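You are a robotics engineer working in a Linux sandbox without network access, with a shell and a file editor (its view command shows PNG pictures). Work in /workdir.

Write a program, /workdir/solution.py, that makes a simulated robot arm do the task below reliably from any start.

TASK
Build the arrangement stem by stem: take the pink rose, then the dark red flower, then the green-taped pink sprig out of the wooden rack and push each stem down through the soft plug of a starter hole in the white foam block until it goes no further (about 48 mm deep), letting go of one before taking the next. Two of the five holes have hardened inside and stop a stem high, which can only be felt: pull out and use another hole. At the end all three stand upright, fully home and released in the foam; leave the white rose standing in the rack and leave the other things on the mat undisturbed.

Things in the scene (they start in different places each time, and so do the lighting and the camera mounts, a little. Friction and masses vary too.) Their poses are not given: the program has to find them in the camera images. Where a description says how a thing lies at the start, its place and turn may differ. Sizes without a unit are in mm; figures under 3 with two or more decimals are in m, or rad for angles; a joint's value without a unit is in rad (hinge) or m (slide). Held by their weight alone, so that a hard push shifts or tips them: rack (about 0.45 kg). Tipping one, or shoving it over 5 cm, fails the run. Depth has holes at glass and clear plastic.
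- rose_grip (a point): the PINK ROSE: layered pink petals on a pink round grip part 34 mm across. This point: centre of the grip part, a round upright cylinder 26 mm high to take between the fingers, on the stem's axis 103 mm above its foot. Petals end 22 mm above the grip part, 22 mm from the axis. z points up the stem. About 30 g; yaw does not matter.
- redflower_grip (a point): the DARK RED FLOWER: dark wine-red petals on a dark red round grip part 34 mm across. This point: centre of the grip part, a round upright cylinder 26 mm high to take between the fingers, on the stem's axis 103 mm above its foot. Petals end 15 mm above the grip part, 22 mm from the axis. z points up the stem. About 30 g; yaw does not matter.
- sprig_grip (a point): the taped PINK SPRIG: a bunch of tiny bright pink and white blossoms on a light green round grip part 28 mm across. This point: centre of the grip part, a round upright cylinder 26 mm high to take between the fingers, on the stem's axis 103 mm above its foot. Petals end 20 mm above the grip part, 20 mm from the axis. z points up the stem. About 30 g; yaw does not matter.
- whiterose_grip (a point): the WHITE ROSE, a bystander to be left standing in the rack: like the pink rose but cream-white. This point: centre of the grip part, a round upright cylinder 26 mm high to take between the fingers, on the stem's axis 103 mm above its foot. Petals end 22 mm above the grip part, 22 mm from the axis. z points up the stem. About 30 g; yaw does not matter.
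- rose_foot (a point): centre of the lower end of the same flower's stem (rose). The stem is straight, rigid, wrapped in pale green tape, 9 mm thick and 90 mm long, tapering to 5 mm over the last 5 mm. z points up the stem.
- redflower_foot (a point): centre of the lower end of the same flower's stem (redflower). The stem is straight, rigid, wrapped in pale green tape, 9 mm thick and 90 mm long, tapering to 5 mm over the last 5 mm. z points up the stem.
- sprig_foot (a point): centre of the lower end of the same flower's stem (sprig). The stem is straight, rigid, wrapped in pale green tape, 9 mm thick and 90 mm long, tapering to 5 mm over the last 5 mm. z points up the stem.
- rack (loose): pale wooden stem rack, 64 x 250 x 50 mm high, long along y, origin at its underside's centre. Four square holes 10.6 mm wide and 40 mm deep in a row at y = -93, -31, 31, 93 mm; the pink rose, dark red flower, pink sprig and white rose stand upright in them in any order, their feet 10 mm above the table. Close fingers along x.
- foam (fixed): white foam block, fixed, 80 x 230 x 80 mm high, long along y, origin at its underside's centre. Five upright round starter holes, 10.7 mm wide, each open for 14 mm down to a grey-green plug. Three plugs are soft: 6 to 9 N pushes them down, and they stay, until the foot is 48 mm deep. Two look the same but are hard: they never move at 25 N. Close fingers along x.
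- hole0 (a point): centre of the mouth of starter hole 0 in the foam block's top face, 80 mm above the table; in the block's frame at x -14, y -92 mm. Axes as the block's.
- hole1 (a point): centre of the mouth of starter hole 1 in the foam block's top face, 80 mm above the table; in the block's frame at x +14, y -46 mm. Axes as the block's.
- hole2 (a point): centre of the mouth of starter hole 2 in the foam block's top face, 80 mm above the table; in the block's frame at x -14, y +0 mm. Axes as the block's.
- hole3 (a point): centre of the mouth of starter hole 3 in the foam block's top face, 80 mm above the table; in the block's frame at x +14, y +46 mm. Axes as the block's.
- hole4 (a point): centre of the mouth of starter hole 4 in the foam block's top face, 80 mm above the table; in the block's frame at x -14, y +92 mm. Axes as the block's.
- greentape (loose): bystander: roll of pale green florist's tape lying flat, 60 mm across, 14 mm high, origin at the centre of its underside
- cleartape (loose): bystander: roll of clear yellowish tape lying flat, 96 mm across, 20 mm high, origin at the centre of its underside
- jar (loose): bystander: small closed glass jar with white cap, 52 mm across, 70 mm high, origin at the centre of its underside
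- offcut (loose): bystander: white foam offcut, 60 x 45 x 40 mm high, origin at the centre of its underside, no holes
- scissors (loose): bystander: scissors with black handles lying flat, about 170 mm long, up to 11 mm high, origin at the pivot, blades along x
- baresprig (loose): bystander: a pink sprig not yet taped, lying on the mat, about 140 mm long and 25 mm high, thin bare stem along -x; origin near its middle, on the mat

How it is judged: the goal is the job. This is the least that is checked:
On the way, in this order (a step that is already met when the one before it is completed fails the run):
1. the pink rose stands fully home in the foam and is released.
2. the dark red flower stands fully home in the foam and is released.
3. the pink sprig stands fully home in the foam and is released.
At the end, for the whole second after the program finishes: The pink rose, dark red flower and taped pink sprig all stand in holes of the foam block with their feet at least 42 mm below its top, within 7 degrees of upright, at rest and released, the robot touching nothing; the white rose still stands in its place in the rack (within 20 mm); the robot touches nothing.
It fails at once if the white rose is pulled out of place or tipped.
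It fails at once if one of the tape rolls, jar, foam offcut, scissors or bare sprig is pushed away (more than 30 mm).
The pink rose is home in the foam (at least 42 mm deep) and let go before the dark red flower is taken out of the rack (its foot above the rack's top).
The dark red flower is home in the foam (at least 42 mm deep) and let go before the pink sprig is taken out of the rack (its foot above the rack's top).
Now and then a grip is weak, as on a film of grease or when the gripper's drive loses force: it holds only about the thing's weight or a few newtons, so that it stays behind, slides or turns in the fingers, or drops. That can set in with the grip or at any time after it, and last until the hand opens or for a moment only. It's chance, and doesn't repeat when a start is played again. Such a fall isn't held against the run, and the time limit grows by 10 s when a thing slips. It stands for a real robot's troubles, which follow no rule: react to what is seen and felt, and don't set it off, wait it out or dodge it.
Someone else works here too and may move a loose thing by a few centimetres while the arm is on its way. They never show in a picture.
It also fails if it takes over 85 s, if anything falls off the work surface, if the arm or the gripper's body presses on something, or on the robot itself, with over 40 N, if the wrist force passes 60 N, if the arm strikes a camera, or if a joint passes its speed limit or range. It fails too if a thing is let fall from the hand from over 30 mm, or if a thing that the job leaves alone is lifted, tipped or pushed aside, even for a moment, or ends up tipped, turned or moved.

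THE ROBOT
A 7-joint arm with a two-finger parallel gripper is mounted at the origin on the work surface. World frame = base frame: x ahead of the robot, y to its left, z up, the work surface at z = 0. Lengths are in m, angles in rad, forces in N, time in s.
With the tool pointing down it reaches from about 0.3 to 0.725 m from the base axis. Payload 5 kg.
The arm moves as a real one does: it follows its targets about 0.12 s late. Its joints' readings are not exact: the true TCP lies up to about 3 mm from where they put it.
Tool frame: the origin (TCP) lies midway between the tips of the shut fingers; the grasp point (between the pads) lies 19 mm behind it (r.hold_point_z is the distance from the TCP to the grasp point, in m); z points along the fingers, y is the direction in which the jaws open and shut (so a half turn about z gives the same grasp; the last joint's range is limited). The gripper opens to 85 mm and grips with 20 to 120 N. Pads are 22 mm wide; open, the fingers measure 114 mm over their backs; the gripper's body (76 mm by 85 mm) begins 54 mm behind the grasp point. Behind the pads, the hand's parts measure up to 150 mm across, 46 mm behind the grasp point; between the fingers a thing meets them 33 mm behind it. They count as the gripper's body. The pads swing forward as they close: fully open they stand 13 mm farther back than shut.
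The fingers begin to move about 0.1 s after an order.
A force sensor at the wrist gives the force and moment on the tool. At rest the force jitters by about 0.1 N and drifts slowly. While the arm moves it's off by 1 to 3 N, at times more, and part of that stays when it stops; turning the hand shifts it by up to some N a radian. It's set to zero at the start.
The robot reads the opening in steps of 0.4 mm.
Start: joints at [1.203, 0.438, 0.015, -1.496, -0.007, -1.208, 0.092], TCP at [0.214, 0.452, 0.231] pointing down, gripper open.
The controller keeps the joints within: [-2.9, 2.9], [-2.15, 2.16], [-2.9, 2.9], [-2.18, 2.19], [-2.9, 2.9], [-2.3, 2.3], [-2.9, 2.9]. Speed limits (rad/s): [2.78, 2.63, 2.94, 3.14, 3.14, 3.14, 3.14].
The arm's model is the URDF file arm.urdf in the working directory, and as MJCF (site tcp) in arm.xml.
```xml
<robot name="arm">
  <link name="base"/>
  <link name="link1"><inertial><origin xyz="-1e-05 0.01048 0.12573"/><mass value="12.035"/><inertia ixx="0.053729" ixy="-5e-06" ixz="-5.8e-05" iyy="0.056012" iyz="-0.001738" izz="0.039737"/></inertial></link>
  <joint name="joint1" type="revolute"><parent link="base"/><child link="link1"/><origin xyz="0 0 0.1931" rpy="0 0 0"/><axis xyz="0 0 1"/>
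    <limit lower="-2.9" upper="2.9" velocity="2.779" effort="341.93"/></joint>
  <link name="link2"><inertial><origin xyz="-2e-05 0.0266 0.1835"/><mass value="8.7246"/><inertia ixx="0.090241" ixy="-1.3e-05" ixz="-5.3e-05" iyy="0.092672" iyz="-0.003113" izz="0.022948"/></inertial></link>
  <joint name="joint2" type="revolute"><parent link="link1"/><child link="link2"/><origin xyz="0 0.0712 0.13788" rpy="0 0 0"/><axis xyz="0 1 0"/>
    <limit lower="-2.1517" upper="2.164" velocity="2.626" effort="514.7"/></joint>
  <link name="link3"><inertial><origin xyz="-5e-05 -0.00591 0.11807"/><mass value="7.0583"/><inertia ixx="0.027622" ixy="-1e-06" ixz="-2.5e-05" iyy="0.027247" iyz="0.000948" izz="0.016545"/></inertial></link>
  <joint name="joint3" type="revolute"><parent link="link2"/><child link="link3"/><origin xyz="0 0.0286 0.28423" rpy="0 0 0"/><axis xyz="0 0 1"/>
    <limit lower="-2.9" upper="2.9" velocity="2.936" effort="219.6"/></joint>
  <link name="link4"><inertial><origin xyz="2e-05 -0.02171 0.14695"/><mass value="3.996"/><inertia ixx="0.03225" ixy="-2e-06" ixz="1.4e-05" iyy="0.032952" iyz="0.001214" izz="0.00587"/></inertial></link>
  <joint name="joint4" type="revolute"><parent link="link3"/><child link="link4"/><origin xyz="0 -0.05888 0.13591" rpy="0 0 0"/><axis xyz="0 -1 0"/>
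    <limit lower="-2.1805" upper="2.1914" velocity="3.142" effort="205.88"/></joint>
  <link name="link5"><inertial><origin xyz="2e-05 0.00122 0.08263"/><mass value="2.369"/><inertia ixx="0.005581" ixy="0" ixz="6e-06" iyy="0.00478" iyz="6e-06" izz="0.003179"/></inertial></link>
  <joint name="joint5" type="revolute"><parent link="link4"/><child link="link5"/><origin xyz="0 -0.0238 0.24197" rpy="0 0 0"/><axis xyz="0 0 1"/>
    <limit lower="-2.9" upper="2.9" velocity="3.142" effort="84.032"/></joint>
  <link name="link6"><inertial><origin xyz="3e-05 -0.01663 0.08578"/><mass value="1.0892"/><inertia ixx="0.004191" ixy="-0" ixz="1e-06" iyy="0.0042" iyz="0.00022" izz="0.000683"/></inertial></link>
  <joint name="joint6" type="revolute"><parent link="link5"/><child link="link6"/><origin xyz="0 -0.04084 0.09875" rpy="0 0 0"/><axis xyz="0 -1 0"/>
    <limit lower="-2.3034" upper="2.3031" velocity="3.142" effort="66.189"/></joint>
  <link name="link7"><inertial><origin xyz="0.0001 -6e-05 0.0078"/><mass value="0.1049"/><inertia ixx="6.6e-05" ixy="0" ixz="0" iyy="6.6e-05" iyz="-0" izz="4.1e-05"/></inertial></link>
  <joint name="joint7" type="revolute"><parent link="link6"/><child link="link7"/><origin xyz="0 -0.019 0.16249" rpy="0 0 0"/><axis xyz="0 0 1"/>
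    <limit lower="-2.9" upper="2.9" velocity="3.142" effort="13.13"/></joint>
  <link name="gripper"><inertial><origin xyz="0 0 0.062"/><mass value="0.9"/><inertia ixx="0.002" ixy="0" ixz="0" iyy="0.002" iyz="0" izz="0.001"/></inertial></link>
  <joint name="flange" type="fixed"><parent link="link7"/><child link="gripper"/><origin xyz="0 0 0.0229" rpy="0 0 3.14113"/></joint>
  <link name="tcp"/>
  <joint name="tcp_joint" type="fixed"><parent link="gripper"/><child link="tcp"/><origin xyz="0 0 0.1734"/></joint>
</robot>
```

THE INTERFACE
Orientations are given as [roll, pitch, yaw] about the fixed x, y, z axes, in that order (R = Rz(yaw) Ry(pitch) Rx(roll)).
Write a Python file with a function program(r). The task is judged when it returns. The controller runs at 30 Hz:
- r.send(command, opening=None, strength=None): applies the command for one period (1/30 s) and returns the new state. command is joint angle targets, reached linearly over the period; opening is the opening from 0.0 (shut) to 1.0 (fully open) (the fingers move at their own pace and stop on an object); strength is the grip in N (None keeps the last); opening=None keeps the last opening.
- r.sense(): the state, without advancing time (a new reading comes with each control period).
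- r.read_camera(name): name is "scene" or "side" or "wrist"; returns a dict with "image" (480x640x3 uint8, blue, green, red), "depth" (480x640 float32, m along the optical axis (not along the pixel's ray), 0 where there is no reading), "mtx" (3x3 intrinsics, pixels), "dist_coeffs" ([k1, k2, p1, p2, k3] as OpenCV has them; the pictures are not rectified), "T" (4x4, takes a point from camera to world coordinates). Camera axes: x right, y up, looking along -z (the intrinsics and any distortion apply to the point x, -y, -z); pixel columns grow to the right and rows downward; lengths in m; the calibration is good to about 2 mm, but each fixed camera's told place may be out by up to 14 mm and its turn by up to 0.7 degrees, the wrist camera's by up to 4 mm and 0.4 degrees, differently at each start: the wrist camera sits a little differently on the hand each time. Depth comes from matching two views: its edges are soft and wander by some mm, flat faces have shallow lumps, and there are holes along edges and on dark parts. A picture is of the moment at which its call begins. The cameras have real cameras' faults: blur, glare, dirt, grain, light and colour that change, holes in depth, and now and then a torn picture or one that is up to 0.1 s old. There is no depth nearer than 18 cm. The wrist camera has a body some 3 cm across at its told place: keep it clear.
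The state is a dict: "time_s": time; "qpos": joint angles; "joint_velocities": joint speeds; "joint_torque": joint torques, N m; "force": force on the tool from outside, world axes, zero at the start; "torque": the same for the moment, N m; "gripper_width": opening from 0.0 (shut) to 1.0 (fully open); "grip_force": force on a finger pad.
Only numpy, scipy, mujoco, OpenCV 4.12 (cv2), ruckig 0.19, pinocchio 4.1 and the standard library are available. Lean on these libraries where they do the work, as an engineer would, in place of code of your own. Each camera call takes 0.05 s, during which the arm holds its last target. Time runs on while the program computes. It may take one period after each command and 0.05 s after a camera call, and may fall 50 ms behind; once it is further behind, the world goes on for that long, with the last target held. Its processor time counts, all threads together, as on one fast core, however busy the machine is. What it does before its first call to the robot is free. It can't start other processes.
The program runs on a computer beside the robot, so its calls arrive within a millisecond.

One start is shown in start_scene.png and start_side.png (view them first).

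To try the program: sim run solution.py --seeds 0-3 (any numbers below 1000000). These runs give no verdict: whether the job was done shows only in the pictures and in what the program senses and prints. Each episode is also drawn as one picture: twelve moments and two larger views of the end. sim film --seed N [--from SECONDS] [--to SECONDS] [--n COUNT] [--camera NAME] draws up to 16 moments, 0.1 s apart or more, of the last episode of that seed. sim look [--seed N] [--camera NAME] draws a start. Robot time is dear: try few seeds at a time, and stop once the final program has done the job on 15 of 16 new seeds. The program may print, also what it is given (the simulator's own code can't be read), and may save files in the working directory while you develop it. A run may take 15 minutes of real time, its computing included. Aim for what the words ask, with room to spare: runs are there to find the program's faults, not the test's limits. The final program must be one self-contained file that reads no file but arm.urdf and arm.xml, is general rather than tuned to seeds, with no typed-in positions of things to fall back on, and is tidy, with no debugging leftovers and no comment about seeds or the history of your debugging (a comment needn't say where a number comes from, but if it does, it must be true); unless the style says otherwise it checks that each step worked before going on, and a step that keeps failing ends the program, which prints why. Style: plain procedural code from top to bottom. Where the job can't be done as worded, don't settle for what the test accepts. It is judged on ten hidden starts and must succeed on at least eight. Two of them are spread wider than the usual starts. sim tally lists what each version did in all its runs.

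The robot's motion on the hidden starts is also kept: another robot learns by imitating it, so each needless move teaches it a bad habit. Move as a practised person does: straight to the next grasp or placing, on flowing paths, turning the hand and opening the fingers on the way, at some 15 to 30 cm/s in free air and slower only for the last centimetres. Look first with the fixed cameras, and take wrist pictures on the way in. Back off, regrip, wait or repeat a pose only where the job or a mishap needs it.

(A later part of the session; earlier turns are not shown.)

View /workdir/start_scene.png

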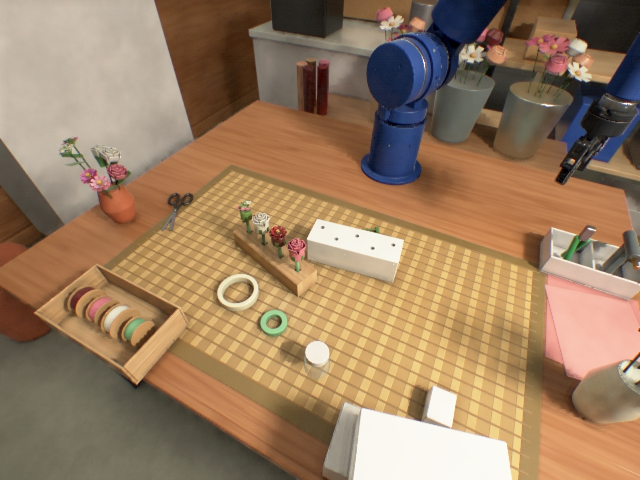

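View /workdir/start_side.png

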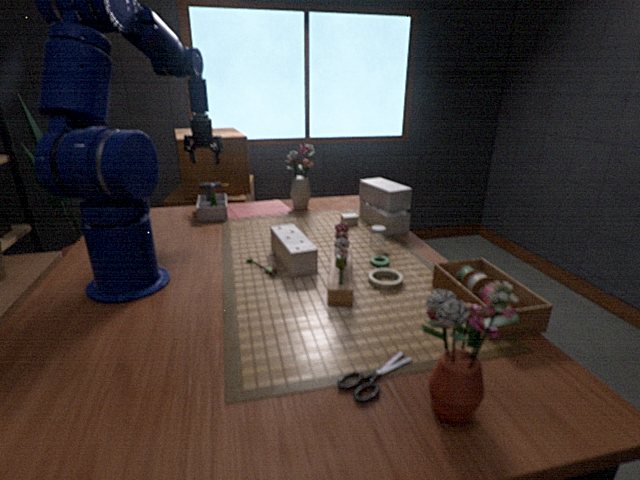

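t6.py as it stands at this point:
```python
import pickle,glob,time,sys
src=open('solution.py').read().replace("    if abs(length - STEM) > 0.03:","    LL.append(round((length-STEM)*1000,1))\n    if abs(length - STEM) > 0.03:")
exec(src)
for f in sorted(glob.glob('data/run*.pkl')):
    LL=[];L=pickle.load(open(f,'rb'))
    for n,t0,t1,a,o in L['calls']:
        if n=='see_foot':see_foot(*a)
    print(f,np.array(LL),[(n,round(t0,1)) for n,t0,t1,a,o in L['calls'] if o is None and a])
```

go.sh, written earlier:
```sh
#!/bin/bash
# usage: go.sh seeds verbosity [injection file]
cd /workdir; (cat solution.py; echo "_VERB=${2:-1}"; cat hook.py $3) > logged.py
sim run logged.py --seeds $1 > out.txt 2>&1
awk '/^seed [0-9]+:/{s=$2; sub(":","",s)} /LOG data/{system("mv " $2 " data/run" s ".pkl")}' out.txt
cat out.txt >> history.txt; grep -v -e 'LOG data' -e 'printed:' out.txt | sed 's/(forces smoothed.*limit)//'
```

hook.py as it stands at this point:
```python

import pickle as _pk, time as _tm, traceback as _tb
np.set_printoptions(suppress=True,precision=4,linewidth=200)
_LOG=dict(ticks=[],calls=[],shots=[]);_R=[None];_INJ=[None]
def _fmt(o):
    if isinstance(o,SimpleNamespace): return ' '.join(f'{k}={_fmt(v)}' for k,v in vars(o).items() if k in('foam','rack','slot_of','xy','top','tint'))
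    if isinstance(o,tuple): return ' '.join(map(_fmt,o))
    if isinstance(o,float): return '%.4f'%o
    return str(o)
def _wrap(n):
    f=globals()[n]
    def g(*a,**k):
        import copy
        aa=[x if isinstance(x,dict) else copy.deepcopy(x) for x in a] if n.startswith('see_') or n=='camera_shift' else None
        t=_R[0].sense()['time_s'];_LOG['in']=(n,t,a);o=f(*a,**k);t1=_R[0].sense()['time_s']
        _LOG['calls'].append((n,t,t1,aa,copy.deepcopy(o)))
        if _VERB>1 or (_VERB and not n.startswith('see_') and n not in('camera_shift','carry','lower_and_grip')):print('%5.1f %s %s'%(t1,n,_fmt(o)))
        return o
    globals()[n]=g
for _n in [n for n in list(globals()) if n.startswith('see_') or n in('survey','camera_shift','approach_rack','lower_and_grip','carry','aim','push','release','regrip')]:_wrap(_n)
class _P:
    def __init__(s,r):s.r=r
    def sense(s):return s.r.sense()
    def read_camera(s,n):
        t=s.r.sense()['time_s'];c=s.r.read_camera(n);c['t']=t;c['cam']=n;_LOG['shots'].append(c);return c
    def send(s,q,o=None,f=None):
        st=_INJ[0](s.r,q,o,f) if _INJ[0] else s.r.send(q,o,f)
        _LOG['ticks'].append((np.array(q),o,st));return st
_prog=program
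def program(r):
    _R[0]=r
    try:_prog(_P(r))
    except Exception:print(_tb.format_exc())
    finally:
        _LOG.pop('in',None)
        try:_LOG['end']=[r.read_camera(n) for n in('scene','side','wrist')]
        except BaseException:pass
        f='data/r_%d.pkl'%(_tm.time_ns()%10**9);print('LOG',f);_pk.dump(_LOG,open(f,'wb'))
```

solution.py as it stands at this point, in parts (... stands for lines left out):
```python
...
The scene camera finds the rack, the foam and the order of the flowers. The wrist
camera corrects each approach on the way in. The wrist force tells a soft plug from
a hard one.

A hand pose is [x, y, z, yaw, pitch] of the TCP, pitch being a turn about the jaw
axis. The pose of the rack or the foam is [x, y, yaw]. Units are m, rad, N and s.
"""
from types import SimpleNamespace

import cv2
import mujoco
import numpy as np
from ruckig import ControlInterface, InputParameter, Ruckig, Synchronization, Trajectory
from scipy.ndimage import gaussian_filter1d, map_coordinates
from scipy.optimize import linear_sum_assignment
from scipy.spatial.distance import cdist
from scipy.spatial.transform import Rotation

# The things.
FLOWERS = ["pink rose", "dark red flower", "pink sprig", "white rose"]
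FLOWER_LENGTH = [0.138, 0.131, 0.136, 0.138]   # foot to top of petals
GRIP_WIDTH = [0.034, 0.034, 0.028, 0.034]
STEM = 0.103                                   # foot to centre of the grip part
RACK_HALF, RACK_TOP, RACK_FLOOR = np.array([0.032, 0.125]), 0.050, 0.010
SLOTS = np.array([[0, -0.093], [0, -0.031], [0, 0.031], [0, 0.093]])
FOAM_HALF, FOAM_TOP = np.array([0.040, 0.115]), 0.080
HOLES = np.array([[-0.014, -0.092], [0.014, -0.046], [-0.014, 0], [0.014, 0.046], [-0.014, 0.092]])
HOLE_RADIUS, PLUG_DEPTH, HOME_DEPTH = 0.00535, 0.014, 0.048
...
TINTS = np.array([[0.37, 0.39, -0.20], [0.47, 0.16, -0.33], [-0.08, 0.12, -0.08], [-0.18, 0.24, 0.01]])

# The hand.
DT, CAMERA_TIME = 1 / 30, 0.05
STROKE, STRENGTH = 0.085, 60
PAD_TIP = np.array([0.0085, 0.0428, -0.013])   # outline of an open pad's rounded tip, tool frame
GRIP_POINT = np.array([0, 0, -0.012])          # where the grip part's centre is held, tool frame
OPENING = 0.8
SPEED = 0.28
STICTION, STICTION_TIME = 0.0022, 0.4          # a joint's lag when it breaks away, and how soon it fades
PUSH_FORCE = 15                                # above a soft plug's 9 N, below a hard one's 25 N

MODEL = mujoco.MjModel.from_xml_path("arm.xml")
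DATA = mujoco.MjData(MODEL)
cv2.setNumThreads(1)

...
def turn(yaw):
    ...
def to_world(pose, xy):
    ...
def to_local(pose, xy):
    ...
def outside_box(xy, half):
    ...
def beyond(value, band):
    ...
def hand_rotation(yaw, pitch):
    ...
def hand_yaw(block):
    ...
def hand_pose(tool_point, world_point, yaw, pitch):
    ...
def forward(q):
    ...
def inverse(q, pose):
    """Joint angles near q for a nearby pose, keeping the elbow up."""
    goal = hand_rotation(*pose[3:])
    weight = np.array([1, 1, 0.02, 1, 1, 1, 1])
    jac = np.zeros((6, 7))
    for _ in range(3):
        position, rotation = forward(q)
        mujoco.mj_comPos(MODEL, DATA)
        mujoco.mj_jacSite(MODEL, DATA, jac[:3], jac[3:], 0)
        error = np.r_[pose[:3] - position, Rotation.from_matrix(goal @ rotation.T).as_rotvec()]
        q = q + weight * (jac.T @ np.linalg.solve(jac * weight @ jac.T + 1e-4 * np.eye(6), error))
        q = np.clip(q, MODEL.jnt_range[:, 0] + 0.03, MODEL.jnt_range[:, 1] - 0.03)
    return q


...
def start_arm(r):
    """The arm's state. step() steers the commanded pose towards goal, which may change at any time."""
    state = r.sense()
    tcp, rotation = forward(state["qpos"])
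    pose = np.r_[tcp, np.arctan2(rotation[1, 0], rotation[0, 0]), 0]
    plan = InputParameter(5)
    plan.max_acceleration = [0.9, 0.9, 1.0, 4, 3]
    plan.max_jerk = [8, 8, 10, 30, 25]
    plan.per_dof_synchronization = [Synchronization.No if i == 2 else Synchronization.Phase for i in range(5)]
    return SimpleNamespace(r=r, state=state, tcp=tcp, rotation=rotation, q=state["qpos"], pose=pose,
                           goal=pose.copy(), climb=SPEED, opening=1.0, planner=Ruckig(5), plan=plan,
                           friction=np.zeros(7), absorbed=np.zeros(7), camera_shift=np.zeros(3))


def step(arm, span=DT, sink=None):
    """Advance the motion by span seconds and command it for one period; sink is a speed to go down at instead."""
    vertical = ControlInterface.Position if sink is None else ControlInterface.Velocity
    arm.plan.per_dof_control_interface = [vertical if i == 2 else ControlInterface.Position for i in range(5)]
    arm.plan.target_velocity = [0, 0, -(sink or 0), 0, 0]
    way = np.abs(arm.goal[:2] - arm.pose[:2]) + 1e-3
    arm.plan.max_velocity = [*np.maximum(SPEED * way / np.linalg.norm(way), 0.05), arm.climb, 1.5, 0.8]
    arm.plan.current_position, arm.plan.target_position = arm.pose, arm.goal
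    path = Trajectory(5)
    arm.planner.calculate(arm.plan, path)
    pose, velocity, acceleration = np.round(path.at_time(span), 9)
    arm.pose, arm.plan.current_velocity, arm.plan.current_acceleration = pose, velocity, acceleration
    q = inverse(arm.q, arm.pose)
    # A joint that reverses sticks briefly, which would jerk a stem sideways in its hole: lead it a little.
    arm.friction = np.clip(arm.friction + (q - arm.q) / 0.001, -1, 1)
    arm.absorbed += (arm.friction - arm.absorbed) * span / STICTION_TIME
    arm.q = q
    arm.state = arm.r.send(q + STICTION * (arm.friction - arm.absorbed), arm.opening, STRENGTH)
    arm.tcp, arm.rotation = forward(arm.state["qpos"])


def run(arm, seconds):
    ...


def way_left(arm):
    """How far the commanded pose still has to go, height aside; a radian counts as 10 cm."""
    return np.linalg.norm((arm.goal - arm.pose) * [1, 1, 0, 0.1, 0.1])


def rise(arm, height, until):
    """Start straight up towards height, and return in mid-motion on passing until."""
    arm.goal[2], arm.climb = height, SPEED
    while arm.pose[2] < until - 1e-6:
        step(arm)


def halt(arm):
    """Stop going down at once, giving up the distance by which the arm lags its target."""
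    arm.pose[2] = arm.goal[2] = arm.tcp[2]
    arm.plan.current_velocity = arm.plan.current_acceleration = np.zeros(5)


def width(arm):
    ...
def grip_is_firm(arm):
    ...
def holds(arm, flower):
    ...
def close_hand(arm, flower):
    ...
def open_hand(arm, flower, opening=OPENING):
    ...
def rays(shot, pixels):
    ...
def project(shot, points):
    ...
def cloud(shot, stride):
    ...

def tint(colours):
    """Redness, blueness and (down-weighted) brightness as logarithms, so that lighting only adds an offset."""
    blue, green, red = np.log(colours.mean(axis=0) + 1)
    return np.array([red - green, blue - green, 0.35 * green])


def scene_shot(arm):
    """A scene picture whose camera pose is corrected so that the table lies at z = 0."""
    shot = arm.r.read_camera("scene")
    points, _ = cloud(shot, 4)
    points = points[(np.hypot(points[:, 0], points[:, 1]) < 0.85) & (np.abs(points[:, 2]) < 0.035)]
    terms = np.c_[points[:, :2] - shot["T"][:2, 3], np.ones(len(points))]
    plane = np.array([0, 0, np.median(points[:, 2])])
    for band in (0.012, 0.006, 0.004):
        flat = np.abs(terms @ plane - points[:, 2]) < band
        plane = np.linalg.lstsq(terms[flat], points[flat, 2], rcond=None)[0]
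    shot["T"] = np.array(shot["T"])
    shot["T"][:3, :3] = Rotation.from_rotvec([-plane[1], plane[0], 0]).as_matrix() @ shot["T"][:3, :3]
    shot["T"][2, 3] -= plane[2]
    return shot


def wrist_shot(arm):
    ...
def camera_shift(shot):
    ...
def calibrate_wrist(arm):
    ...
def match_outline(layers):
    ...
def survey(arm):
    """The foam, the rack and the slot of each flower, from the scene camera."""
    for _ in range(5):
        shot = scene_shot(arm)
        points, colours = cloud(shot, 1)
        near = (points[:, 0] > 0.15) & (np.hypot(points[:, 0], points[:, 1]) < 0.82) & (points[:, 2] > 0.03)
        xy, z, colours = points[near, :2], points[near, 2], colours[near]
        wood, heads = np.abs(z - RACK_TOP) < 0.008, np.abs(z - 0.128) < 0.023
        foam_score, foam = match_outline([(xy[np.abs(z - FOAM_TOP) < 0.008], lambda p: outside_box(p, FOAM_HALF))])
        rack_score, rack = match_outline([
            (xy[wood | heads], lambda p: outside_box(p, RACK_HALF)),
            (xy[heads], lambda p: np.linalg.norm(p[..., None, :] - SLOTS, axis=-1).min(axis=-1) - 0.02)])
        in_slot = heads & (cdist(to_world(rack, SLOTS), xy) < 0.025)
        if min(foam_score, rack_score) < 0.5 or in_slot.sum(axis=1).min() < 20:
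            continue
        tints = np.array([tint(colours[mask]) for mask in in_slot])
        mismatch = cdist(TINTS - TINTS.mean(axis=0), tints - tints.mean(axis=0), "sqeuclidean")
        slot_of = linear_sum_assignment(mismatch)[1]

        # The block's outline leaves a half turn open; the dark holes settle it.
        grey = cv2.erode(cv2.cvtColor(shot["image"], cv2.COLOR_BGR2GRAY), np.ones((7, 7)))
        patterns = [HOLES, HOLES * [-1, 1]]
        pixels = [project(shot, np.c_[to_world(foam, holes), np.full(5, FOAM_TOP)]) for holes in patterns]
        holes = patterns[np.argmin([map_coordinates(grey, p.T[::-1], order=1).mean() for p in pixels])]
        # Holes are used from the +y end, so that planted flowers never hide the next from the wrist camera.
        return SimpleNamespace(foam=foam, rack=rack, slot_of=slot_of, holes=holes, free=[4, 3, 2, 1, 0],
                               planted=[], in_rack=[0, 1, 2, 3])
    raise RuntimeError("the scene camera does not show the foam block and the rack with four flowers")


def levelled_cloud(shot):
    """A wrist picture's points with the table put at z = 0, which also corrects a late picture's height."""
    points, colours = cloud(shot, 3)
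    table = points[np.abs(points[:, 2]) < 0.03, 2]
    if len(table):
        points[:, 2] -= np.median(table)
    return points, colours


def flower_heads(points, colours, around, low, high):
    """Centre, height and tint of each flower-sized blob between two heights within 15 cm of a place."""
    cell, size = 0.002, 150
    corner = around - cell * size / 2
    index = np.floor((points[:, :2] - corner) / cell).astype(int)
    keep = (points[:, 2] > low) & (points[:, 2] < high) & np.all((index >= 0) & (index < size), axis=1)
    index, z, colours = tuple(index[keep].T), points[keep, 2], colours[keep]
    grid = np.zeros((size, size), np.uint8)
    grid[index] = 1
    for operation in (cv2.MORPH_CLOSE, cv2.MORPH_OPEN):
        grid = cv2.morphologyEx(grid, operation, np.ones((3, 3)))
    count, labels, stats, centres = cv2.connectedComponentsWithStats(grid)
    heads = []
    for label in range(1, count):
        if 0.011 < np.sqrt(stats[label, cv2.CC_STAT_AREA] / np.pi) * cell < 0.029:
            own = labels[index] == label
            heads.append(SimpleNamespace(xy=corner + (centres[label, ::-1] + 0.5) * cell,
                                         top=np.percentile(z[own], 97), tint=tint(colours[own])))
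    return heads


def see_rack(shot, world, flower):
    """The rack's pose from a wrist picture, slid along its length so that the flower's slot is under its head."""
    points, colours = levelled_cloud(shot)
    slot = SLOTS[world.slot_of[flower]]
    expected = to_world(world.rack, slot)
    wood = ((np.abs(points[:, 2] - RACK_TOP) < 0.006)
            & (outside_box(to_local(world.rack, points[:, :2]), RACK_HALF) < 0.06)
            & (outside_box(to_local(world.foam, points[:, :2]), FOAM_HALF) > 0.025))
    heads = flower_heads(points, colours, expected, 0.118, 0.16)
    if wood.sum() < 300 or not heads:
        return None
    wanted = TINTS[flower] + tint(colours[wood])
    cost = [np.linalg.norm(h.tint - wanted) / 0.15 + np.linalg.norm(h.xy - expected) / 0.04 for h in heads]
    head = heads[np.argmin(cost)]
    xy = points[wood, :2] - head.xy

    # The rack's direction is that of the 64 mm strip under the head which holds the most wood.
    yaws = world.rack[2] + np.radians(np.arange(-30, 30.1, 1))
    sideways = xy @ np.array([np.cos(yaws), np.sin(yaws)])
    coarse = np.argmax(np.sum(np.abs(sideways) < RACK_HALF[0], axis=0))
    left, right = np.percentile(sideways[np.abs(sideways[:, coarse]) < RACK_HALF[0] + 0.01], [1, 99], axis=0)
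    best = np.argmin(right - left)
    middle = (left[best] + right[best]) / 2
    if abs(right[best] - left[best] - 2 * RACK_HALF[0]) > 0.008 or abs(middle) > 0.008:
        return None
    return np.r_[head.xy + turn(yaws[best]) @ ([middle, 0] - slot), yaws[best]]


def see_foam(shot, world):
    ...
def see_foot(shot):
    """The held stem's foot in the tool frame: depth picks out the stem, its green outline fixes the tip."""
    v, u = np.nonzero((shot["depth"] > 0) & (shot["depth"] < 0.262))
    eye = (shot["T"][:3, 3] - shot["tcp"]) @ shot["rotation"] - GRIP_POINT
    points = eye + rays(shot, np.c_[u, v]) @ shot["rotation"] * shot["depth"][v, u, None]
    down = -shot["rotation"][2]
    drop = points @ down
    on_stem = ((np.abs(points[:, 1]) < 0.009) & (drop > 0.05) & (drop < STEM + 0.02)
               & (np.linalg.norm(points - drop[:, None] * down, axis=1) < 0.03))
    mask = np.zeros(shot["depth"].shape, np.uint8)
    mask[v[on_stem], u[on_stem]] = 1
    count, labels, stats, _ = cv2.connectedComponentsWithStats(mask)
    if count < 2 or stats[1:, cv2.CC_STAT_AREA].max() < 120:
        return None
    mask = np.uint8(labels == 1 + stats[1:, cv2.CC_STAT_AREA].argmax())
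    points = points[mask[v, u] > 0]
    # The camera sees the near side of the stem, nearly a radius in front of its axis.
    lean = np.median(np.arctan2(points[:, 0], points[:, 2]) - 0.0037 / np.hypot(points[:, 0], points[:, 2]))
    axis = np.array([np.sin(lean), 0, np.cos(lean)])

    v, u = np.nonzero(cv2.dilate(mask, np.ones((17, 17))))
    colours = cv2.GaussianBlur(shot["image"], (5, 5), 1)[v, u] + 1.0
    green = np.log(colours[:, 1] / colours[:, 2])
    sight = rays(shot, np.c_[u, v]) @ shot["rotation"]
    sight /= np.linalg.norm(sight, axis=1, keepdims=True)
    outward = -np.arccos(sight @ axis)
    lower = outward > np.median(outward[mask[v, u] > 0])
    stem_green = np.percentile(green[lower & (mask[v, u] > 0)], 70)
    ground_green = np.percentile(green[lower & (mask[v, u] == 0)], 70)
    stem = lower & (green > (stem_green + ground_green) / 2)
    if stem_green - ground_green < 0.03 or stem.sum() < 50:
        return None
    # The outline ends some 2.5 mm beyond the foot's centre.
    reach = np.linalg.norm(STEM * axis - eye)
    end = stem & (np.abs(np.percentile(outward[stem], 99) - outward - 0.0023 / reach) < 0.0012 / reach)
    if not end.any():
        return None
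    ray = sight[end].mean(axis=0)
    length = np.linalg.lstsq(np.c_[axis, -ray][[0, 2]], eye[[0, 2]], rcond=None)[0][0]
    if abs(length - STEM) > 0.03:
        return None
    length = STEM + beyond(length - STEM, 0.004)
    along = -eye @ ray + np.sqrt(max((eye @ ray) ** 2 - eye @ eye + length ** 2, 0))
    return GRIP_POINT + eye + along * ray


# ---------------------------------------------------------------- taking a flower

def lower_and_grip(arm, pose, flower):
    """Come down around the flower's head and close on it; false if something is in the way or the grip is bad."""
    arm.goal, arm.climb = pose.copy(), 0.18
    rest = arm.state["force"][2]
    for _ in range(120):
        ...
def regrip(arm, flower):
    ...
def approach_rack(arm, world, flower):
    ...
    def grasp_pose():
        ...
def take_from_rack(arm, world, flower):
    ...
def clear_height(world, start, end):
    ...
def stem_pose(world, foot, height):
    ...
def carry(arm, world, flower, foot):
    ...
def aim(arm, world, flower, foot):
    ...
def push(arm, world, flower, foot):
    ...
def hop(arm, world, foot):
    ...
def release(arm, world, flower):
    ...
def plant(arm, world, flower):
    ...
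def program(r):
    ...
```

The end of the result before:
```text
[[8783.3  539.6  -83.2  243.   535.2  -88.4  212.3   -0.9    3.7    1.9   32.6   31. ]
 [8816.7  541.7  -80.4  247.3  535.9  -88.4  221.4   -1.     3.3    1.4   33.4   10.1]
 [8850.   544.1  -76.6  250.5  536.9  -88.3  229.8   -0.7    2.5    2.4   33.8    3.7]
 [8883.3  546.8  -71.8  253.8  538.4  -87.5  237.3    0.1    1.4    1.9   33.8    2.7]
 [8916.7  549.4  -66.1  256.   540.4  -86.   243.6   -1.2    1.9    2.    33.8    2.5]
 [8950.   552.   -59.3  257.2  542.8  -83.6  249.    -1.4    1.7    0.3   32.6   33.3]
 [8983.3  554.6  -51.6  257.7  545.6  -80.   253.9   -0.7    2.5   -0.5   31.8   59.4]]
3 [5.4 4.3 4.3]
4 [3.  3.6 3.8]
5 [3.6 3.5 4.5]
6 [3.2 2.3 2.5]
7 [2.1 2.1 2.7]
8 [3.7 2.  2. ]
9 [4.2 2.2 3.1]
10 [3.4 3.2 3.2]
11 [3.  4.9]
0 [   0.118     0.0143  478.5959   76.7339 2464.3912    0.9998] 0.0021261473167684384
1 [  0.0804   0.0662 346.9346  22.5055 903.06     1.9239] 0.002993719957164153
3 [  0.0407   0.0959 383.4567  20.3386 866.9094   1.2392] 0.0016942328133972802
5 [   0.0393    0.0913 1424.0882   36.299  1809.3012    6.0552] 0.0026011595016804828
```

```bash
cd /workdir; cat > ed2.py <<'E'
s=open('solution.py').read()
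def rep(a,b):
    global s
    assert s.count(a)==1,a
    s=s.replace(a,b)
rep("from types import","from collections import Counter\nfrom types import")
rep("FLOWER_LENGTH = [0.138, 0.131, 0.136, 0.138]   # foot to top of petals","FLOWER_LENGTH = [0.135, 0.129, 0.132, 0.135]   # foot to top of petals, as the depth camera sees it")
rep("OPENING = 0.8\n","""FOOT_POINT = GRIP_POINT + [0, 0, STEM]         # and the foot, unless the flower has slid or turned
# Fingers, knuckles, body and camera with some room around them: centre and half size, tool frame.
HAND_BOXES = np.array([[[0, 0, -0.035], [0.014, 0.052, 0.025]], [[0, 0, -0.075], [0.022, 0.075, 0.025]],
                       [[0, 0, -0.19], [0.045, 0.048, 0.12]], [[0.078, -0.023, -0.143], [0.025, 0.025, 0.025]]])
SHOULDER, WRIST_TO_TCP, WRIST_REACH = np.array([0, 0, 0.331]), 0.359, 0.75
OPENING = 0.8
LOOK_HEIGHT = 0.235                            # of the TCP: the wrist camera has depth on all flower heads
""")
rep('''keeping the elbow up."""
    goal = hand_rotation(*pose[3:])
''','''keeping the elbow up."""
    goal = hand_rotation(*pose[3:])
    # High up at the edge of its reach the hand leans out a little, so that the elbow never straightens.
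    excess = max(np.linalg.norm(pose[:3] - WRIST_TO_TCP * goal[:, 2] - SHOULDER) - WRIST_REACH, 0)
    tangent = np.array([pose[1], -pose[0], 0]) / np.hypot(*pose[:2])
    goal = Rotation.from_rotvec(tangent * excess / WRIST_TO_TCP).as_matrix() @ goal
''')
rep('''    return q


''','''    return q


def reachable(arm, pose):
    """Whether the arm gets to a pose without meeting a joint limit or straightening its wrist."""
    q = arm.q
    for between in np.linspace(arm.pose, pose, 15):
        q = inverse(q, between)
        if q[5] > -0.3:
            return False
    position, rotation = forward(q)
    return np.linalg.norm(position - pose[:3]) < 0.001 and np.abs(rotation - hand_rotation(*pose[3:])).max() < 0.03


''')
rep("""    q = inverse(arm.q, arm.pose)
""","""    change = inverse(arm.q, arm.pose) - arm.q
    change /= max(1, np.abs(change).max() / (JOINT_SPEED * DT))
""")
rep("(q - arm.q) / 0.001","change / 0.001")
rep("    arm.q = q\n    arm.state = arm.r.send(q +","    arm.q = arm.q + change\n    arm.state = arm.r.send(arm.q +")
rep("SPEED = 0.28\n","SPEED, JOINT_SPEED = 0.28, 2.0\n")
rep("absorbed=np.zeros(7), camera_shift=np.zeros(3))","absorbed=np.zeros(7), camera_shift=np.zeros(3),\n                           free_force=state[\"force\"])")
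rep('''def rise(arm''','''def travel(arm, until=0.001):
    while way_left(arm) > until:
        step(arm)


def move(arm, pose):
    """Go to a pose and come to rest there."""
    arm.goal, arm.climb = np.array(pose, float), SPEED
    while np.abs(arm.goal - arm.pose).max() > 1e-4:
        step(arm)
    run(arm, 0.2)


def rise(arm''')
rep('"""Stop going down at once','"""Stop going up or down at once')
rep('''def levelled_cloud(shot):''','''def levelled_cloud(shot, stride=3):''')
rep("    points, colours = cloud(shot, 3)\n","    points, colours = cloud(shot, stride)\n")
rep("within 15 cm of a place","within 25 cm of a place");rep("cell, size = 0.002, 150","cell, size = 0.002, 250")
rep('''    wanted = TINTS[flower] + tint(colours[wood])
    cost = [np.linalg.norm(h.tint - wanted) / 0.15 + np.linalg.norm(h.xy - expected) / 0.04 for h in heads]
''','''
    # The rack may have been moved: the right head has the right colour and leaves no wood beyond the rack's ends.
    wanted = TINTS[flower] + tint(colours[wood])
    along = turn(world.rack[2])[:, 1]
    cost = [np.linalg.norm(head.tint - wanted) / 0.15 + np.linalg.norm(head.xy - expected) / 0.05
            + np.mean(np.abs((points[wood, :2] - head.xy) @ along + slot[1]) > RACK_HALF[1] + 0.01) / 0.1
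            for head in heads]
    if min(cost) > 3:
        return None
''')
rep('''    length = np.linalg.lstsq(np.c_[axis, -ray][[0, 2]], eye[[0, 2]], rcond=None)[0][0]
    if abs(length - STEM) > 0.03:
        return None
    length = STEM + beyond(length - STEM, 0.004)
''','''    length = np.linalg.lstsq(np.c_[axis, -ray][[0, 2]], eye[[0, 2]], rcond=None)[0][0]
    if abs(length - STEM) > 0.03:
        return None
    if abs(length - STEM) < 0.004:      # within the noise, so the flower has not slid
        length = STEM
''')
rep("nearly a radius in front of its axis","a radius in front of its axis");rep("0.0037 /","0.0047 /")
rep("some 2.5 mm beyond","some 2 mm beyond");rep("0.0023 / reach","0.0021 / reach")
s=s[:s.index("# ---------------------------------------------------------------- taking a flower")]+'''def see_in_hole(shot, world, flower, holes):
    """The hole, depth and head of the flower if it stands in one of the given holes."""
    mouths = to_world(world.foam, world.holes[holes])
    points, colours = levelled_cloud(shot)
    others = to_world(world.foam, world.holes[world.planted])
    own = cdist(points[:, :2], others).min(axis=1, initial=1) > 0.027
    for head in flower_heads(points[own], colours[own], world.foam[:2], 0.14, 0.215):
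        distance = np.linalg.norm(mouths - head.xy, axis=1)
        if distance.min() < 0.027:
            return holes[distance.argmin()], FOAM_TOP + FLOWER_LENGTH[flower] - head.top, head
    return None


def standing_flowers(world):
    """Rows of x, y and top height."""
    rack = [[*to_world(world.rack, SLOTS[world.slot_of[f]]), RACK_FLOOR] for f in world.in_rack]
    foam = [[*to_world(world.foam, world.holes[h]), FOAM_TOP - HOME_DEPTH] for h in world.planted]
    return np.array(rack + foam) + [0, 0, max(FLOWER_LENGTH)]


def see_fallen(shot, world):
    """A fallen flower (a head with a thick green stem): grip centre, direction to the foot, and all else around."""
    points, colours = levelled_cloud(shot, 2)
    green = np.log((colours[:, 1] + 1.0) / (colours[:, 2] + 1.0))
    loose = cdist(points[:, :2], standing_flowers(world)[:, :2]).min(axis=1) > np.where(points[:, 2] > 0.09, 0.028, 0.009)
    for block, half, top in ((world.rack, RACK_HALF, RACK_TOP), (world.foam, FOAM_HALF, FOAM_TOP)):
        loose &= (outside_box(to_local(block, points[:, :2]), half) > 0.004) | (points[:, 2] > top + 0.003)
    stems = points[loose & (green > np.median(green) + 0.25) & (points[:, 2] > 0.002)]
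    for head in flower_heads(points[loose], colours[loose], shot["tcp"][:2], 0.02, 0.19):
        centre = np.r_[head.xy, head.top - 0.02]
        reach = np.linalg.norm(stems - centre, axis=1)
        near = stems[(reach > 0.035) & (reach < 0.135)] - centre
        if len(near) < 40:
            continue
        axes = near[::3] / np.linalg.norm(near[::3], axis=1, keepdims=True)
        along = near @ axes.T
        on_axis = (along > 0) & (np.sum(near ** 2, axis=1)[:, None] - along ** 2 < 0.009 ** 2)
        stem = near[on_axis[:, on_axis.sum(axis=0).argmax()]]
        middle = stem.mean(axis=0)
        axis = np.linalg.svd(stem - middle, full_matrices=False)[2][0]
        axis *= np.sign(axis @ middle)
        start, end = np.percentile((stem - middle) @ axis, [1, 99])
        thickness = np.ptp(np.percentile(stem @ [-axis[1], axis[0], 0], [2, 98])) / np.hypot(*axis[:2])
        if end - start < 0.04 or thickness < 0.006:
            continue
        # The grip part's centre lies some 8 mm nearer the foot than that of the whole head.
        grip = centre + middle + (0.008 - middle @ axis) * axis - [0, 0, 0.003]
        along = np.clip((points - grip) @ axis, -0.02, STEM)
        apart = np.linalg.norm(points - grip - along[:, None] * axis, axis=1) > np.where(along < 0.015, 0.027, 0.012)
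        return SimpleNamespace(grip=grip, axis=axis, obstacles=points[apart & (points[:, 2] > 0.006)])
    return None


# ---------------------------------------------------------------- taking a flower

def lower(arm, pose, speed=0.18):
    """Come down to a pose, returning just before the arm gets there; false if something is in the way."""
    arm.goal, arm.climb = pose.copy(), speed
    before = arm.state["force"][2]
    for _ in range(round(5 / DT)):
        step(arm)
        if arm.state["force"][2] - before > 9:
            break
        if np.linalg.norm(arm.tcp - pose[:3]) < 0.008:
            arm.free_force = arm.state["force"]
            return True
    halt(arm)
    return False


def regrip(arm, flower):
    """Renew a weak grip on a flower that stands in a hole."""
    print(f"Weak grip on the {FLOWERS[flower]}: gripping again.")
    open_hand(arm, flower, (GRIP_WIDTH[flower] + 0.012) / STROKE)
    return close_hand(arm, flower)


def rack_grasp(world, flower):
    head = np.r_[to_world(world.rack, SLOTS[world.slot_of[flower]]), RACK_FLOOR + STEM]
    return hand_pose(GRIP_POINT, head, hand_yaw(world.rack), 0)


def approach_rack(arm, world, flower):
    """Travel to above the flower and start sinking, correcting by wrist pictures until the hand is in line."""
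    arm.goal, arm.climb, arm.opening = rack_grasp(world, flower), SPEED, OPENING
    arm.goal[2] = LOOK_HEIGHT
    travel(arm, 0.04)
    arm.goal[2], arm.climb = 0.195, 0.06
    for _ in range(15):
        travel(arm)
        rack = see_rack(wrist_shot(arm), world, flower)
        if rack is not None:
            world.rack = rack
            arm.goal[[0, 1, 3]] = rack_grasp(world, flower)[[0, 1, 3]]
            if way_left(arm) < 0.006:
                return
    raise RuntimeError(f"the {FLOWERS[flower]} is not seen in the rack")


def take_from_rack(arm, world, flower):
    """Grip the flower and start drawing it up; returns whether it is held, before its foot leaves the rack."""
    approach_rack(arm, world, flower)
    pose = rack_grasp(world, flower)
    for _ in range(3):
        if not lower(arm, pose):
            break
        if close_hand(arm, flower):
            arm.goal[2], arm.climb = pose[2] + 0.1, 0.15
            while grip_is_firm(arm) and arm.pose[2] < pose[2] + 0.03:
                step(arm)
            if grip_is_firm(arm):
                world.in_rack.remove(flower)
                return True
            halt(arm)
        elif not holds(arm, flower):
            break
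        print(f"Weak grip on the {FLOWERS[flower]} in the rack: gripping again.")
        open_hand(arm, flower)
    print(f"Missed the {FLOWERS[flower]}: looking again.")
    open_hand(arm, flower)
    rise(arm, LOOK_HEIGHT, LOOK_HEIGHT)
    return False


def take_in_hole(arm, world, flower, depth, head):
    """Grip a flower that leans in the next hole and set it upright; returns whether it is held."""
    foot = np.r_[to_world(world.foam, world.holes[world.free[0]]), FOAM_TOP - max(depth, PLUG_DEPTH)]
    yaw = hand_yaw(world.foam)
    # The hand matches the lean along the pads; closing the jaws straightens the lean across them.
    pose = hand_pose(FOOT_POINT, foot, yaw, (head.xy - foot[:2]) @ turn(yaw)[:, 0] / (STEM + 0.02))
    arm.opening, arm.goal = 1.0, np.r_[pose[:2], arm.goal[2], pose[3:]]
    travel(arm)
    if not (lower(arm, pose) and (close_hand(arm, flower) or regrip(arm, flower))):
        return False
    move(arm, hand_pose(FOOT_POINT, foot, yaw, 0))
    return True


def release(arm, flower):
    """Let go and rise clear, high enough for the wrist camera to have depth on the flower."""
    open_hand(arm, flower)
    height = np.clip(arm.tcp[2] + 0.11, LOOK_HEIGHT, 0.28)
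    rise(arm, height, height - 0.04)
    arm.goal[4] = 0
    rise(arm, height, height - 0.005)
    travel(arm)


# ---------------------------------------------------------------- picking up a dropped flower

def search(arm, world, flower, place):
    """Look for a lost flower around a place; returns "rack", "hole" or "fallen", and what was seen of it."""
    arm.opening, height = 1.0, 0.28
    rise(arm, height, height - 0.04)
    for offset in ([0, -0.03], [0, 0.1], [0.1, -0.1], [-0.1, -0.1], [-0.1, 0.1], [0.1, 0.1]):
        xy = place + offset
        xy *= np.clip(np.linalg.norm(xy), 0.35, 0.68) / np.linalg.norm(xy)
        move(arm, [*xy, height, -np.pi / 2, 0])
        for _ in range(2):
            shot = wrist_shot(arm)
            heads = flower_heads(*levelled_cloud(shot), xy, 0.118, 0.16)
            if any(np.linalg.norm(head.xy - rack_grasp(world, flower)[:2]) < 0.012 for head in heads):
                return "rack", None
            fallen = see_fallen(shot, world)
            if fallen and fallen.axis[2] > -0.95:
                return "fallen", fallen
            if standing := see_in_hole(shot, world, flower, world.free):
                return "hole", standing
    raise RuntimeError(f"the {FLOWERS[flower]} was dropped and cannot be found")


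def yaw_at(xy, heading):
    """The heading, give or take a full turn, that is nearest the middle of the last joint's range at xy."""
    bearing = np.arctan2(xy[1], xy[0])
    return bearing + (heading - bearing + np.pi) % (2 * np.pi) - np.pi


def fallen_grasp(arm, fallen):
    """A free and reachable grasp, as nearly along the stem as may be, and the stem's lean in the hand."""
    heading, tilt = np.arctan2(fallen.axis[1], fallen.axis[0]), np.arccos(-fallen.axis[2])
    options = [(heading, lean - tilt, lean) for lean in (0, 0.3, 0.62, MAX_LEAN) if -0.85 < lean - tilt < 0.3]
    for pitch in (0, -0.3, 0.3):
        options += [(heading, pitch, pitch + tilt), (heading + np.pi, pitch, pitch - tilt)]
    for yaw, pitch, lean in options:
        for lift in (0, 0.006):
            grip = np.r_[fallen.grip[:2], max(fallen.grip[2] + lift, 0.02)]
            pose = hand_pose(GRIP_POINT, grip, yaw_at(grip, yaw), pitch)
            swept = np.vstack([fallen.obstacles - [0, 0, above] for above in (0, 0.04, 0.08)])
            local = (swept - pose[:3]) @ hand_rotation(*pose[3:])
            hits = sum(np.sum(outside_box(local - centre, half) < 0) for centre, half in HAND_BOXES)
            if hits < 8 and reachable(arm, pose) and reachable(arm, np.r_[pose[:2], 0.15, pose[3:]]):
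                return pose, lean
    raise RuntimeError("the dropped flower lies where the hand cannot get around it")


def clear_spot(arm):
    """A place and heading on bare table, by the fixed cameras, with room for a lying flower and the leaning hand."""
    points = np.vstack([cloud(fixed_shot(arm, name), 1)[0] for name in ("scene", "side")])
    cell, extent = 0.01, ((0, 0.8), (-0.8, 0.8))
    bare, taken = (np.histogram2d(*points[chosen, :2].T, bins=(80, 160), range=extent)[0]
                   for chosen in (np.abs(points[:, 2]) < 0.008, np.abs(points[:, 2] - 0.09) < 0.08))
    room = cv2.distanceTransform(np.uint8(bare > 3 * taken), cv2.DIST_L2, 3) * cell
    best = (-np.inf, None, None)
    for radius in np.arange(0.38, 0.63, 0.02):
        for bearing in np.arange(-0.8, 0.8, 0.04):
            xy, heading = turn(bearing)[:, 0] * radius, bearing - np.pi / 2
            line = xy + np.linspace(-0.09, 0.09, 10)[:, None] * turn(heading)[:, 0]
            free = map_coordinates(room, ((line - [0, -0.8]) / cell - 0.5).T, order=1).min()
            score = min(free, 0.08) - 0.03 * np.linalg.norm(xy - arm.tcp[:2])
            if free > 0.045 and score > best[0]:
                best = (score, xy, heading)
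    if best[1] is None:
        raise RuntimeError("there is no room to lay the dropped flower down for a better grip")
    return best[1:]


def take_fallen(arm, flower, fallen):
    """Pick a fallen flower up; returns the stem's lean in the hand, or None if it is not held."""
    pose, lean = fallen_grasp(arm, fallen)
    arm.opening, arm.goal = OPENING, np.r_[pose[:2], LOOK_HEIGHT, pose[3:]]
    travel(arm, 0.005)
    if lower(arm, pose + [0, 0, 0.03, 0, 0]) and lower(arm, pose, 0.05) and close_hand(arm, flower):
        return lean
    release(arm, flower)
    return None


def lay_down(arm, flower, lean):
    """Lay a flower that is held crosswise where it can be gripped along its stem; returns where it now lies."""
    rise(arm, 0.28, 0.25)
    xy, heading = clear_spot(arm)
    lying = np.sign(lean) * np.arccos(0.01 / STEM)
    yaw = yaw_at(xy, heading if lean > 0 else heading + np.pi)
    pose = hand_pose(GRIP_POINT, np.r_[xy, 0.023], yaw, np.clip(lean - lying, -0.7, 0.7))
    arm.goal = np.r_[pose[:2], arm.goal[2], pose[3:]]
    while way_left(arm) > 0.005:
        step(arm)
        if not holds(arm, flower):
            return arm.tcp[:2]
    if lower(arm, pose + [0, 0, 0.03, 0, 0]) and lower(arm, pose, 0.04):
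        run(arm, 0.1)
    release(arm, flower)
    return xy


# ---------------------------------------------------------------- planting

def stem_pose(world, foot, height):
    """The hand pose that holds the stem upright over the next hole, its foot at a given height."""
    lean = np.arctan2(foot[0] - GRIP_POINT[0], foot[2] - GRIP_POINT[2])
    pitch = lean * np.interp(abs(lean), [0.03, 0.08], [0, 1])      # the hole's play takes up a slight lean
    mouth = to_world(world.foam, world.holes[world.free[0]])
    return hand_pose(foot, np.r_[mouth, height], hand_yaw(world.foam), pitch)


def carry(arm, world, flower, foot):
    """Carry the flower in an arc over whatever stands on the way to the next hole; false if it is lost."""
    path = np.linspace((arm.tcp + arm.rotation @ foot)[:2], to_world(world.foam, world.holes[world.free[0]]), 50)
    standing = standing_flowers(world)
    passed = cdist(standing[:, :2], path).min(axis=1) < 0.045 + 2 * abs(beyond(foot[0], 0.01))
    height = np.max(standing[passed, 2] + 0.028, initial=AIM_HEIGHT + 0.01)
    pose = stem_pose(world, foot, height)
    rise(arm, pose[2], pose[2] - min(0.055, height - FOAM_TOP - 0.012))
    if holds(arm, flower):
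        arm.goal = pose
    while way_left(arm) > 0.02 and holds(arm, flower):
        step(arm)
    return holds(arm, flower)


def aim(arm, world, flower, foot):
    """Sink towards the hole while lining the foot up with it; returns the foot, or None if the flower is lost."""
    arm.goal, arm.climb = stem_pose(world, foot, AIM_HEIGHT), 0.1
    for _ in range(20):
        travel(arm)
        shot = wrist_shot(arm)
        if not holds(arm, flower):
            return None
        foam, seen = see_foam(shot, world), see_foot(shot)
        world.foam = world.foam if foam is None else foam
        foot = foot if seen is None else seen
        arm.goal = stem_pose(world, foot, AIM_HEIGHT)
        if foam is not None and seen is not None and way_left(arm) < 0.003:
            return foot
    print("The stem and the hole are not clearly seen together: trying by feel.")
    return foot


def push(arm, flower, foot):
    """Push the stem down until it goes no further; returns the foot's depth and whether a stop was felt."""
    for tick in range(round(8 / DT)):
        level = FOAM_TOP - (arm.rotation @ foot)[2]
        depth, ordered = level - arm.tcp[2], level - arm.pose[2]
        if depth < -0.012:
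            arm.free_force = arm.free_force + (arm.state["force"] - arm.free_force) / (tick + 1)
        force = arm.state["force"] - arm.free_force
        stopped = force[2] > PUSH_FORCE
        if stopped or depth > HOME_DEPTH + 0.012 or not holds(arm, flower):
            break
        if depth > PLUG_DEPTH and not grip_is_firm(arm):
            halt(arm)
            if not regrip(arm, flower):
                break
        if depth > 0:
            arm.goal[:2] += 5e-5 * beyond(force[:2], 2)
        # Slow down wherever the foot may meet something hard: the rim, the plug and the bottom.
        if depth < PLUG_DEPTH + 0.002:
            speed = np.interp(ordered, [-0.016, -0.006, PLUG_DEPTH - 0.005, PLUG_DEPTH - 0.003], [0.12, 0.03, 0.03, 0.012])
        else:
            speed = np.interp(ordered, [HOME_DEPTH - 0.009, HOME_DEPTH - 0.005], [0.045, 0.012])
        step(arm, sink=speed)
    halt(arm)
    return depth, stopped


def plant(arm, world, flower):
    """Take one flower from the rack and see it home. Each stage's outcome picks the next stage."""
    stage, tries = "take", Counter()
    while True:
        tries[stage] += 1
        if tries[stage] > 7:
            raise RuntimeError(f"the stage '{stage}' keeps failing for the {FLOWERS[flower]}")
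        if stage == "take":
            foot = FOOT_POINT
            stage = "carry" if take_from_rack(arm, world, flower) else "take"
        elif stage == "carry":
            foot = aim(arm, world, flower, foot) if carry(arm, world, flower, foot) else None
            stage = "search" if foot is None else "push"
        elif stage == "push":
            depth, stopped = push(arm, flower, foot)
            stage = "carry" if stopped and depth < HOME_DEPTH - 0.012 else "release"
            if stage == "carry" and PLUG_DEPTH / 2 < depth < 2 * PLUG_DEPTH:
                print(f"Hole {world.free[0]} is hard.")
                world.free.append(world.free.pop(0))
            elif stage == "carry":
                print(f"The stem caught {1000 * depth:.0f} mm deep: aiming again.")
        elif stage == "release":
            release(arm, flower)
            for _ in range(3):
                if seen := see_in_hole(wrist_shot(arm), world, flower, world.free[:1]):
                    break
            stage = "check" if seen else "search"
        elif stage == "check":
            hole, depth, head = seen
            world.free.remove(hole)
            print(f"The {FLOWERS[flower]} stands {1000 * depth:.0f} mm deep in hole {hole}.")
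            if depth > HOME_DEPTH - 0.004:
                world.planted.append(hole)
                return
            world.free.insert(0, hole)
            foot = FOOT_POINT
            stage = "push" if take_in_hole(arm, world, flower, depth, head) else "release"
        elif stage == "search":
            print(f"Looking for the {FLOWERS[flower]}.")
            where, seen = search(arm, world, flower)
            if where == "rack":
                world.in_rack.append(flower)
            stage = {"rack": "take", "hole": "check", "fallen": "pick up"}[where]
        elif stage == "pick up":
            lean, stage = take_fallen(arm, flower, seen), "search"
            if lean is not None and 0 <= lean <= MAX_LEAN:
                foot, stage = GRIP_POINT + STEM * np.array([np.sin(lean), 0, np.cos(lean)]), "carry"
            elif lean is not None:
                lay_down(arm, flower, lean)


def program(r):
    arm = start_arm(r)
    try:
        world = survey(arm)
        calibrate_wrist(arm)
        for flower in range(3):
            plant(arm, world, flower)
        run(arm, 0.2)
        print("All three flowers are home.")
    except RuntimeError as reason:
        print(f"Stopping: {reason}.")
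'''
rep('''def search(arm, world, flower, place):
    """Look for a lost flower around a place; returns "rack", "hole" or "fallen", and what was seen of it."""
    arm.opening, height = 1.0, 0.28
''','''def search(arm, world, flower):
    """Look for a flower just lost; returns "rack", "hole" or "fallen", and what was seen of it."""
    place, height = arm.tcp[:2], 0.28
    arm.opening, arm.goal = 1.0, arm.pose.copy()
''')
rep("along its stem; returns where it now lies.","along its stem.");rep("            return arm.tcp[:2]\n","            return\n");rep("    release(arm, flower)\n    return xy\n","    release(arm, flower)\n")
rep('''def scene_shot(arm):
    """A scene picture whose camera pose is corrected so that the table lies at z = 0."""
    shot = arm.r.read_camera("scene")''','''def fixed_shot(arm, name):
    """A fixed camera's picture, its pose corrected so that the table lies at z = 0."""
    shot = arm.r.read_camera(name)''')
rep("scene_shot(arm)",'fixed_shot(arm, "scene")')
rep("SPEED, JOINT_SPEED","""AIM_HEIGHT = FOAM_TOP + 0.04                   # of the foot: the stem does not hide the hole yet
MAX_LEAN = 0.76                                # of a stem in the hand, for planting it with the camera clear
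SPEED, JOINT_SPEED""")
open('solution.py','w').write(s)
E
python ed2.py; sed -i "s/'approach_rack','lower_and_grip','carry','aim','push','release','regrip'/'carry','aim','push','search','fallen_grasp','clear_spot','take_fallen','take_in_hole','regrip'/; s/'top','tint'/'top','grip','axis'/" hook.py
python t6.py
cat > inj_drop.py <<'E'
# test only: let the first flower fall part-way through the carry
_S=dict(t=None,done=False,frac=np.random.default_rng(_tm.time_ns()).uniform(.1,.95))
def _inj(r,q,o,f):
    n,t0,a=_LOG.get('in',(None,0,0));t=r.sense()['time_s']
    if n=='carry' and _S['t'] is None:
        d=np.linalg.norm(a[0].tcp[:2]-to_world(a[1].foam,a[1].holes[a[1].free[0]]));_S.setdefault('d',d)
        if d<_S['frac']*_S['d']:_S['t']=t;print('DROP',t,a[0].tcp)
    if _S['t'] and t<_S['t']+.25:o=.55
    return r.send(q,o,f)
_INJ[0]=_inj
E
./go.sh 12-14 1 inj_drop.py
```

```text
data/run10.pkl [-1.7 -0.4  0.2 -3.1 -1.5] []
data/run11.pkl [3.9 6.8 6.  6.9 5.3 8.2 4.6] [('see_foot', 15.7), ('see_foot', 15.8), ('see_foot', 15.8), ('see_foot', 19.0), ('see_foot', 19.1), ('see_foot', 20.6), ('see_foot', 20.6), ('see_foot', 20.7)]
data/run3.pkl [-1.5  3.5 -2.3  3.3  0.5  3.6] []
data/run4.pkl [ 0.6 -0.2 -0.3  1.1 -1.  -3. ] []
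data/run5.pkl [ 0.6 -0.1 -0.7 -3.8 -1.7  0.8  1.9] []
data/run6.pkl [-0.6  1.9  3.1  0.9  0.6] []
data/run7.pkl [-0.4 -0.9 -1.6 -2.2  2.6 -0.8] []
data/run8.pkl [-0.4  9.3  1.2  0.7  0.8 -0.4 -0.8 -5.2 -2.6] []
data/run9.pkl [-1.1 -0.3 -3.3  2.3 -0.5] []
seed 12: ran (64.22 s, 0.48 s of it while the program computed)
  peaks : {'wrist_N': 33.15, 'joint_speed': 0.47}
      0.5 survey foam=[ 0.4325  0.2425 -0.1745] rack=[ 0.4575 -0.2525 -0.6981] slot_of=[2 1 3 0]
    DROP 7.0167 [ 0.4728 -0.1317  0.221 ]
    Looking for the pink rose.
      8.7 search fallen grip=[0.4716 0.0488 0.0134] axis=[ 0.0833 -0.99   -0.1137]
      8.7 fallen_grasp [0.4719 0.0453 0.0085 1.6548 0.3   ] -1.1569
     13.6 take_fallen -1.1569
     14.8 clear_spot [0.5726 0.0924] -1.4108
    Looking for the pink rose.
     22.7 search fallen grip=[0.5728 0.0927 0.0134] axis=[ 0.189  -0.9756 -0.1115]
     22.7 fallen_grasp [ 0.5745  0.084   0.012  -1.3794 -0.8391] 0.6200
     26.4 take_fallen 0.6200
     29.9 aim [0.0536 0.0002 0.076 ]
     30.5 push -0.0000 True
    The stem caught -0 mm deep: aiming again.
     31.0 aim [0.0536 0.0004 0.0759]
     33.7 push 0.0474 True
    The pink rose stands 49 mm deep in hole 4.
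     42.7 aim [-0.0019 -0.0004  0.091 ]
     43.4 push 0.0019 True
    The stem caught 2 mm deep: aiming again.
     43.9 aim [-0.0024 -0.0002  0.0956]
     47.0 push 0.0536 True
    The dark red flower stands 49 mm deep in hole 3.
     54.4 aim [ 0.0002 -0.0006  0.091 ]
     55.7 push 0.0151 True
    Hole 2 is hard.
     56.7 aim [-0.0004 -0.0006  0.091 ]
     58.0 push 0.0152 True
    Hole 1 is hard.
     58.9 aim [-0.0003 -0.001   0.091 ]
     61.6 push 0.0495 True
    The pink sprig stands 48 mm deep in hole 0.
    All three flowers are home.
seed 13: ran (10.22 s, 0.46 s of it while the program computed)
  peaks : {'wrist_N': 7.51, 'joint_speed': 0.29}
      0.4 survey foam=[ 0.6475  0.0925 -0.1745] rack=[ 0.4325 -0.2125  0.2618] slot_of=[2 3 0 1]
    DROP 7.125 [ 0.5292 -0.0247  0.2678]
    Looking for the pink rose.
      8.7 search fallen grip=[0.6021 0.1371 0.0115] axis=[-0.3566 -0.9294 -0.0948]
    Stopping: the dropped flower lies where the hand cannot get around it.
seed 14: ran (48.28 s, 0.36 s of it while the program computed)
  peaks : {'wrist_N': 34.82, 'joint_speed': 0.35}
      0.4 survey foam=[0.5675 0.0575 0.1745] rack=[ 0.5775 -0.2125  0.1745] slot_of=[0 3 1 2]
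    DROP 8.2083 [0.5459 0.0934 0.2662]
      8.9 aim None
    Looking for the pink rose.
     10.0 search fallen grip=[0.4837 0.2713 0.0116] axis=[ 0.4316 -0.8984 -0.0805]
     10.0 fallen_grasp [ 0.4872  0.2641  0.0111 -1.1229 -0.7302] 0.7600
     13.6 take_fallen 0.7600
     17.2 aim [ 0.0614 -0.0008  0.0707]
     19.9 push 0.0491 True
    The pink rose stands 48 mm deep in hole 4.
    Weak grip on the dark red flower in the rack: gripping again.
     28.0 aim [-0.0006  0.001   0.091 ]
     30.6 push 0.0482 True
    The dark red flower stands 48 mm deep in hole 3.
    Weak grip on the pink sprig in the rack: gripping again.
     38.4 aim [-0.0033  0.0003  0.0954]
     39.9 push 0.0184 True
    Hole 2 is hard.
     40.8 aim [-0.0025  0.      0.0909]
     42.1 push 0.0141 True
    Hole 1 is hard.
     43.1 aim [-0.0032 -0.0004  0.0909]
     45.7 push 0.0482 True
    The pink sprig stands 48 mm deep in hole 0.
    All three flowers are home.
seed 12 drawn, picture: /workdir/pics/film_23_12.png
seed 13 drawn, picture: /workdir/pics/film_23_13.png
seed 14 drawn, picture: /workdir/pics/film_23_14.png
3 run
```

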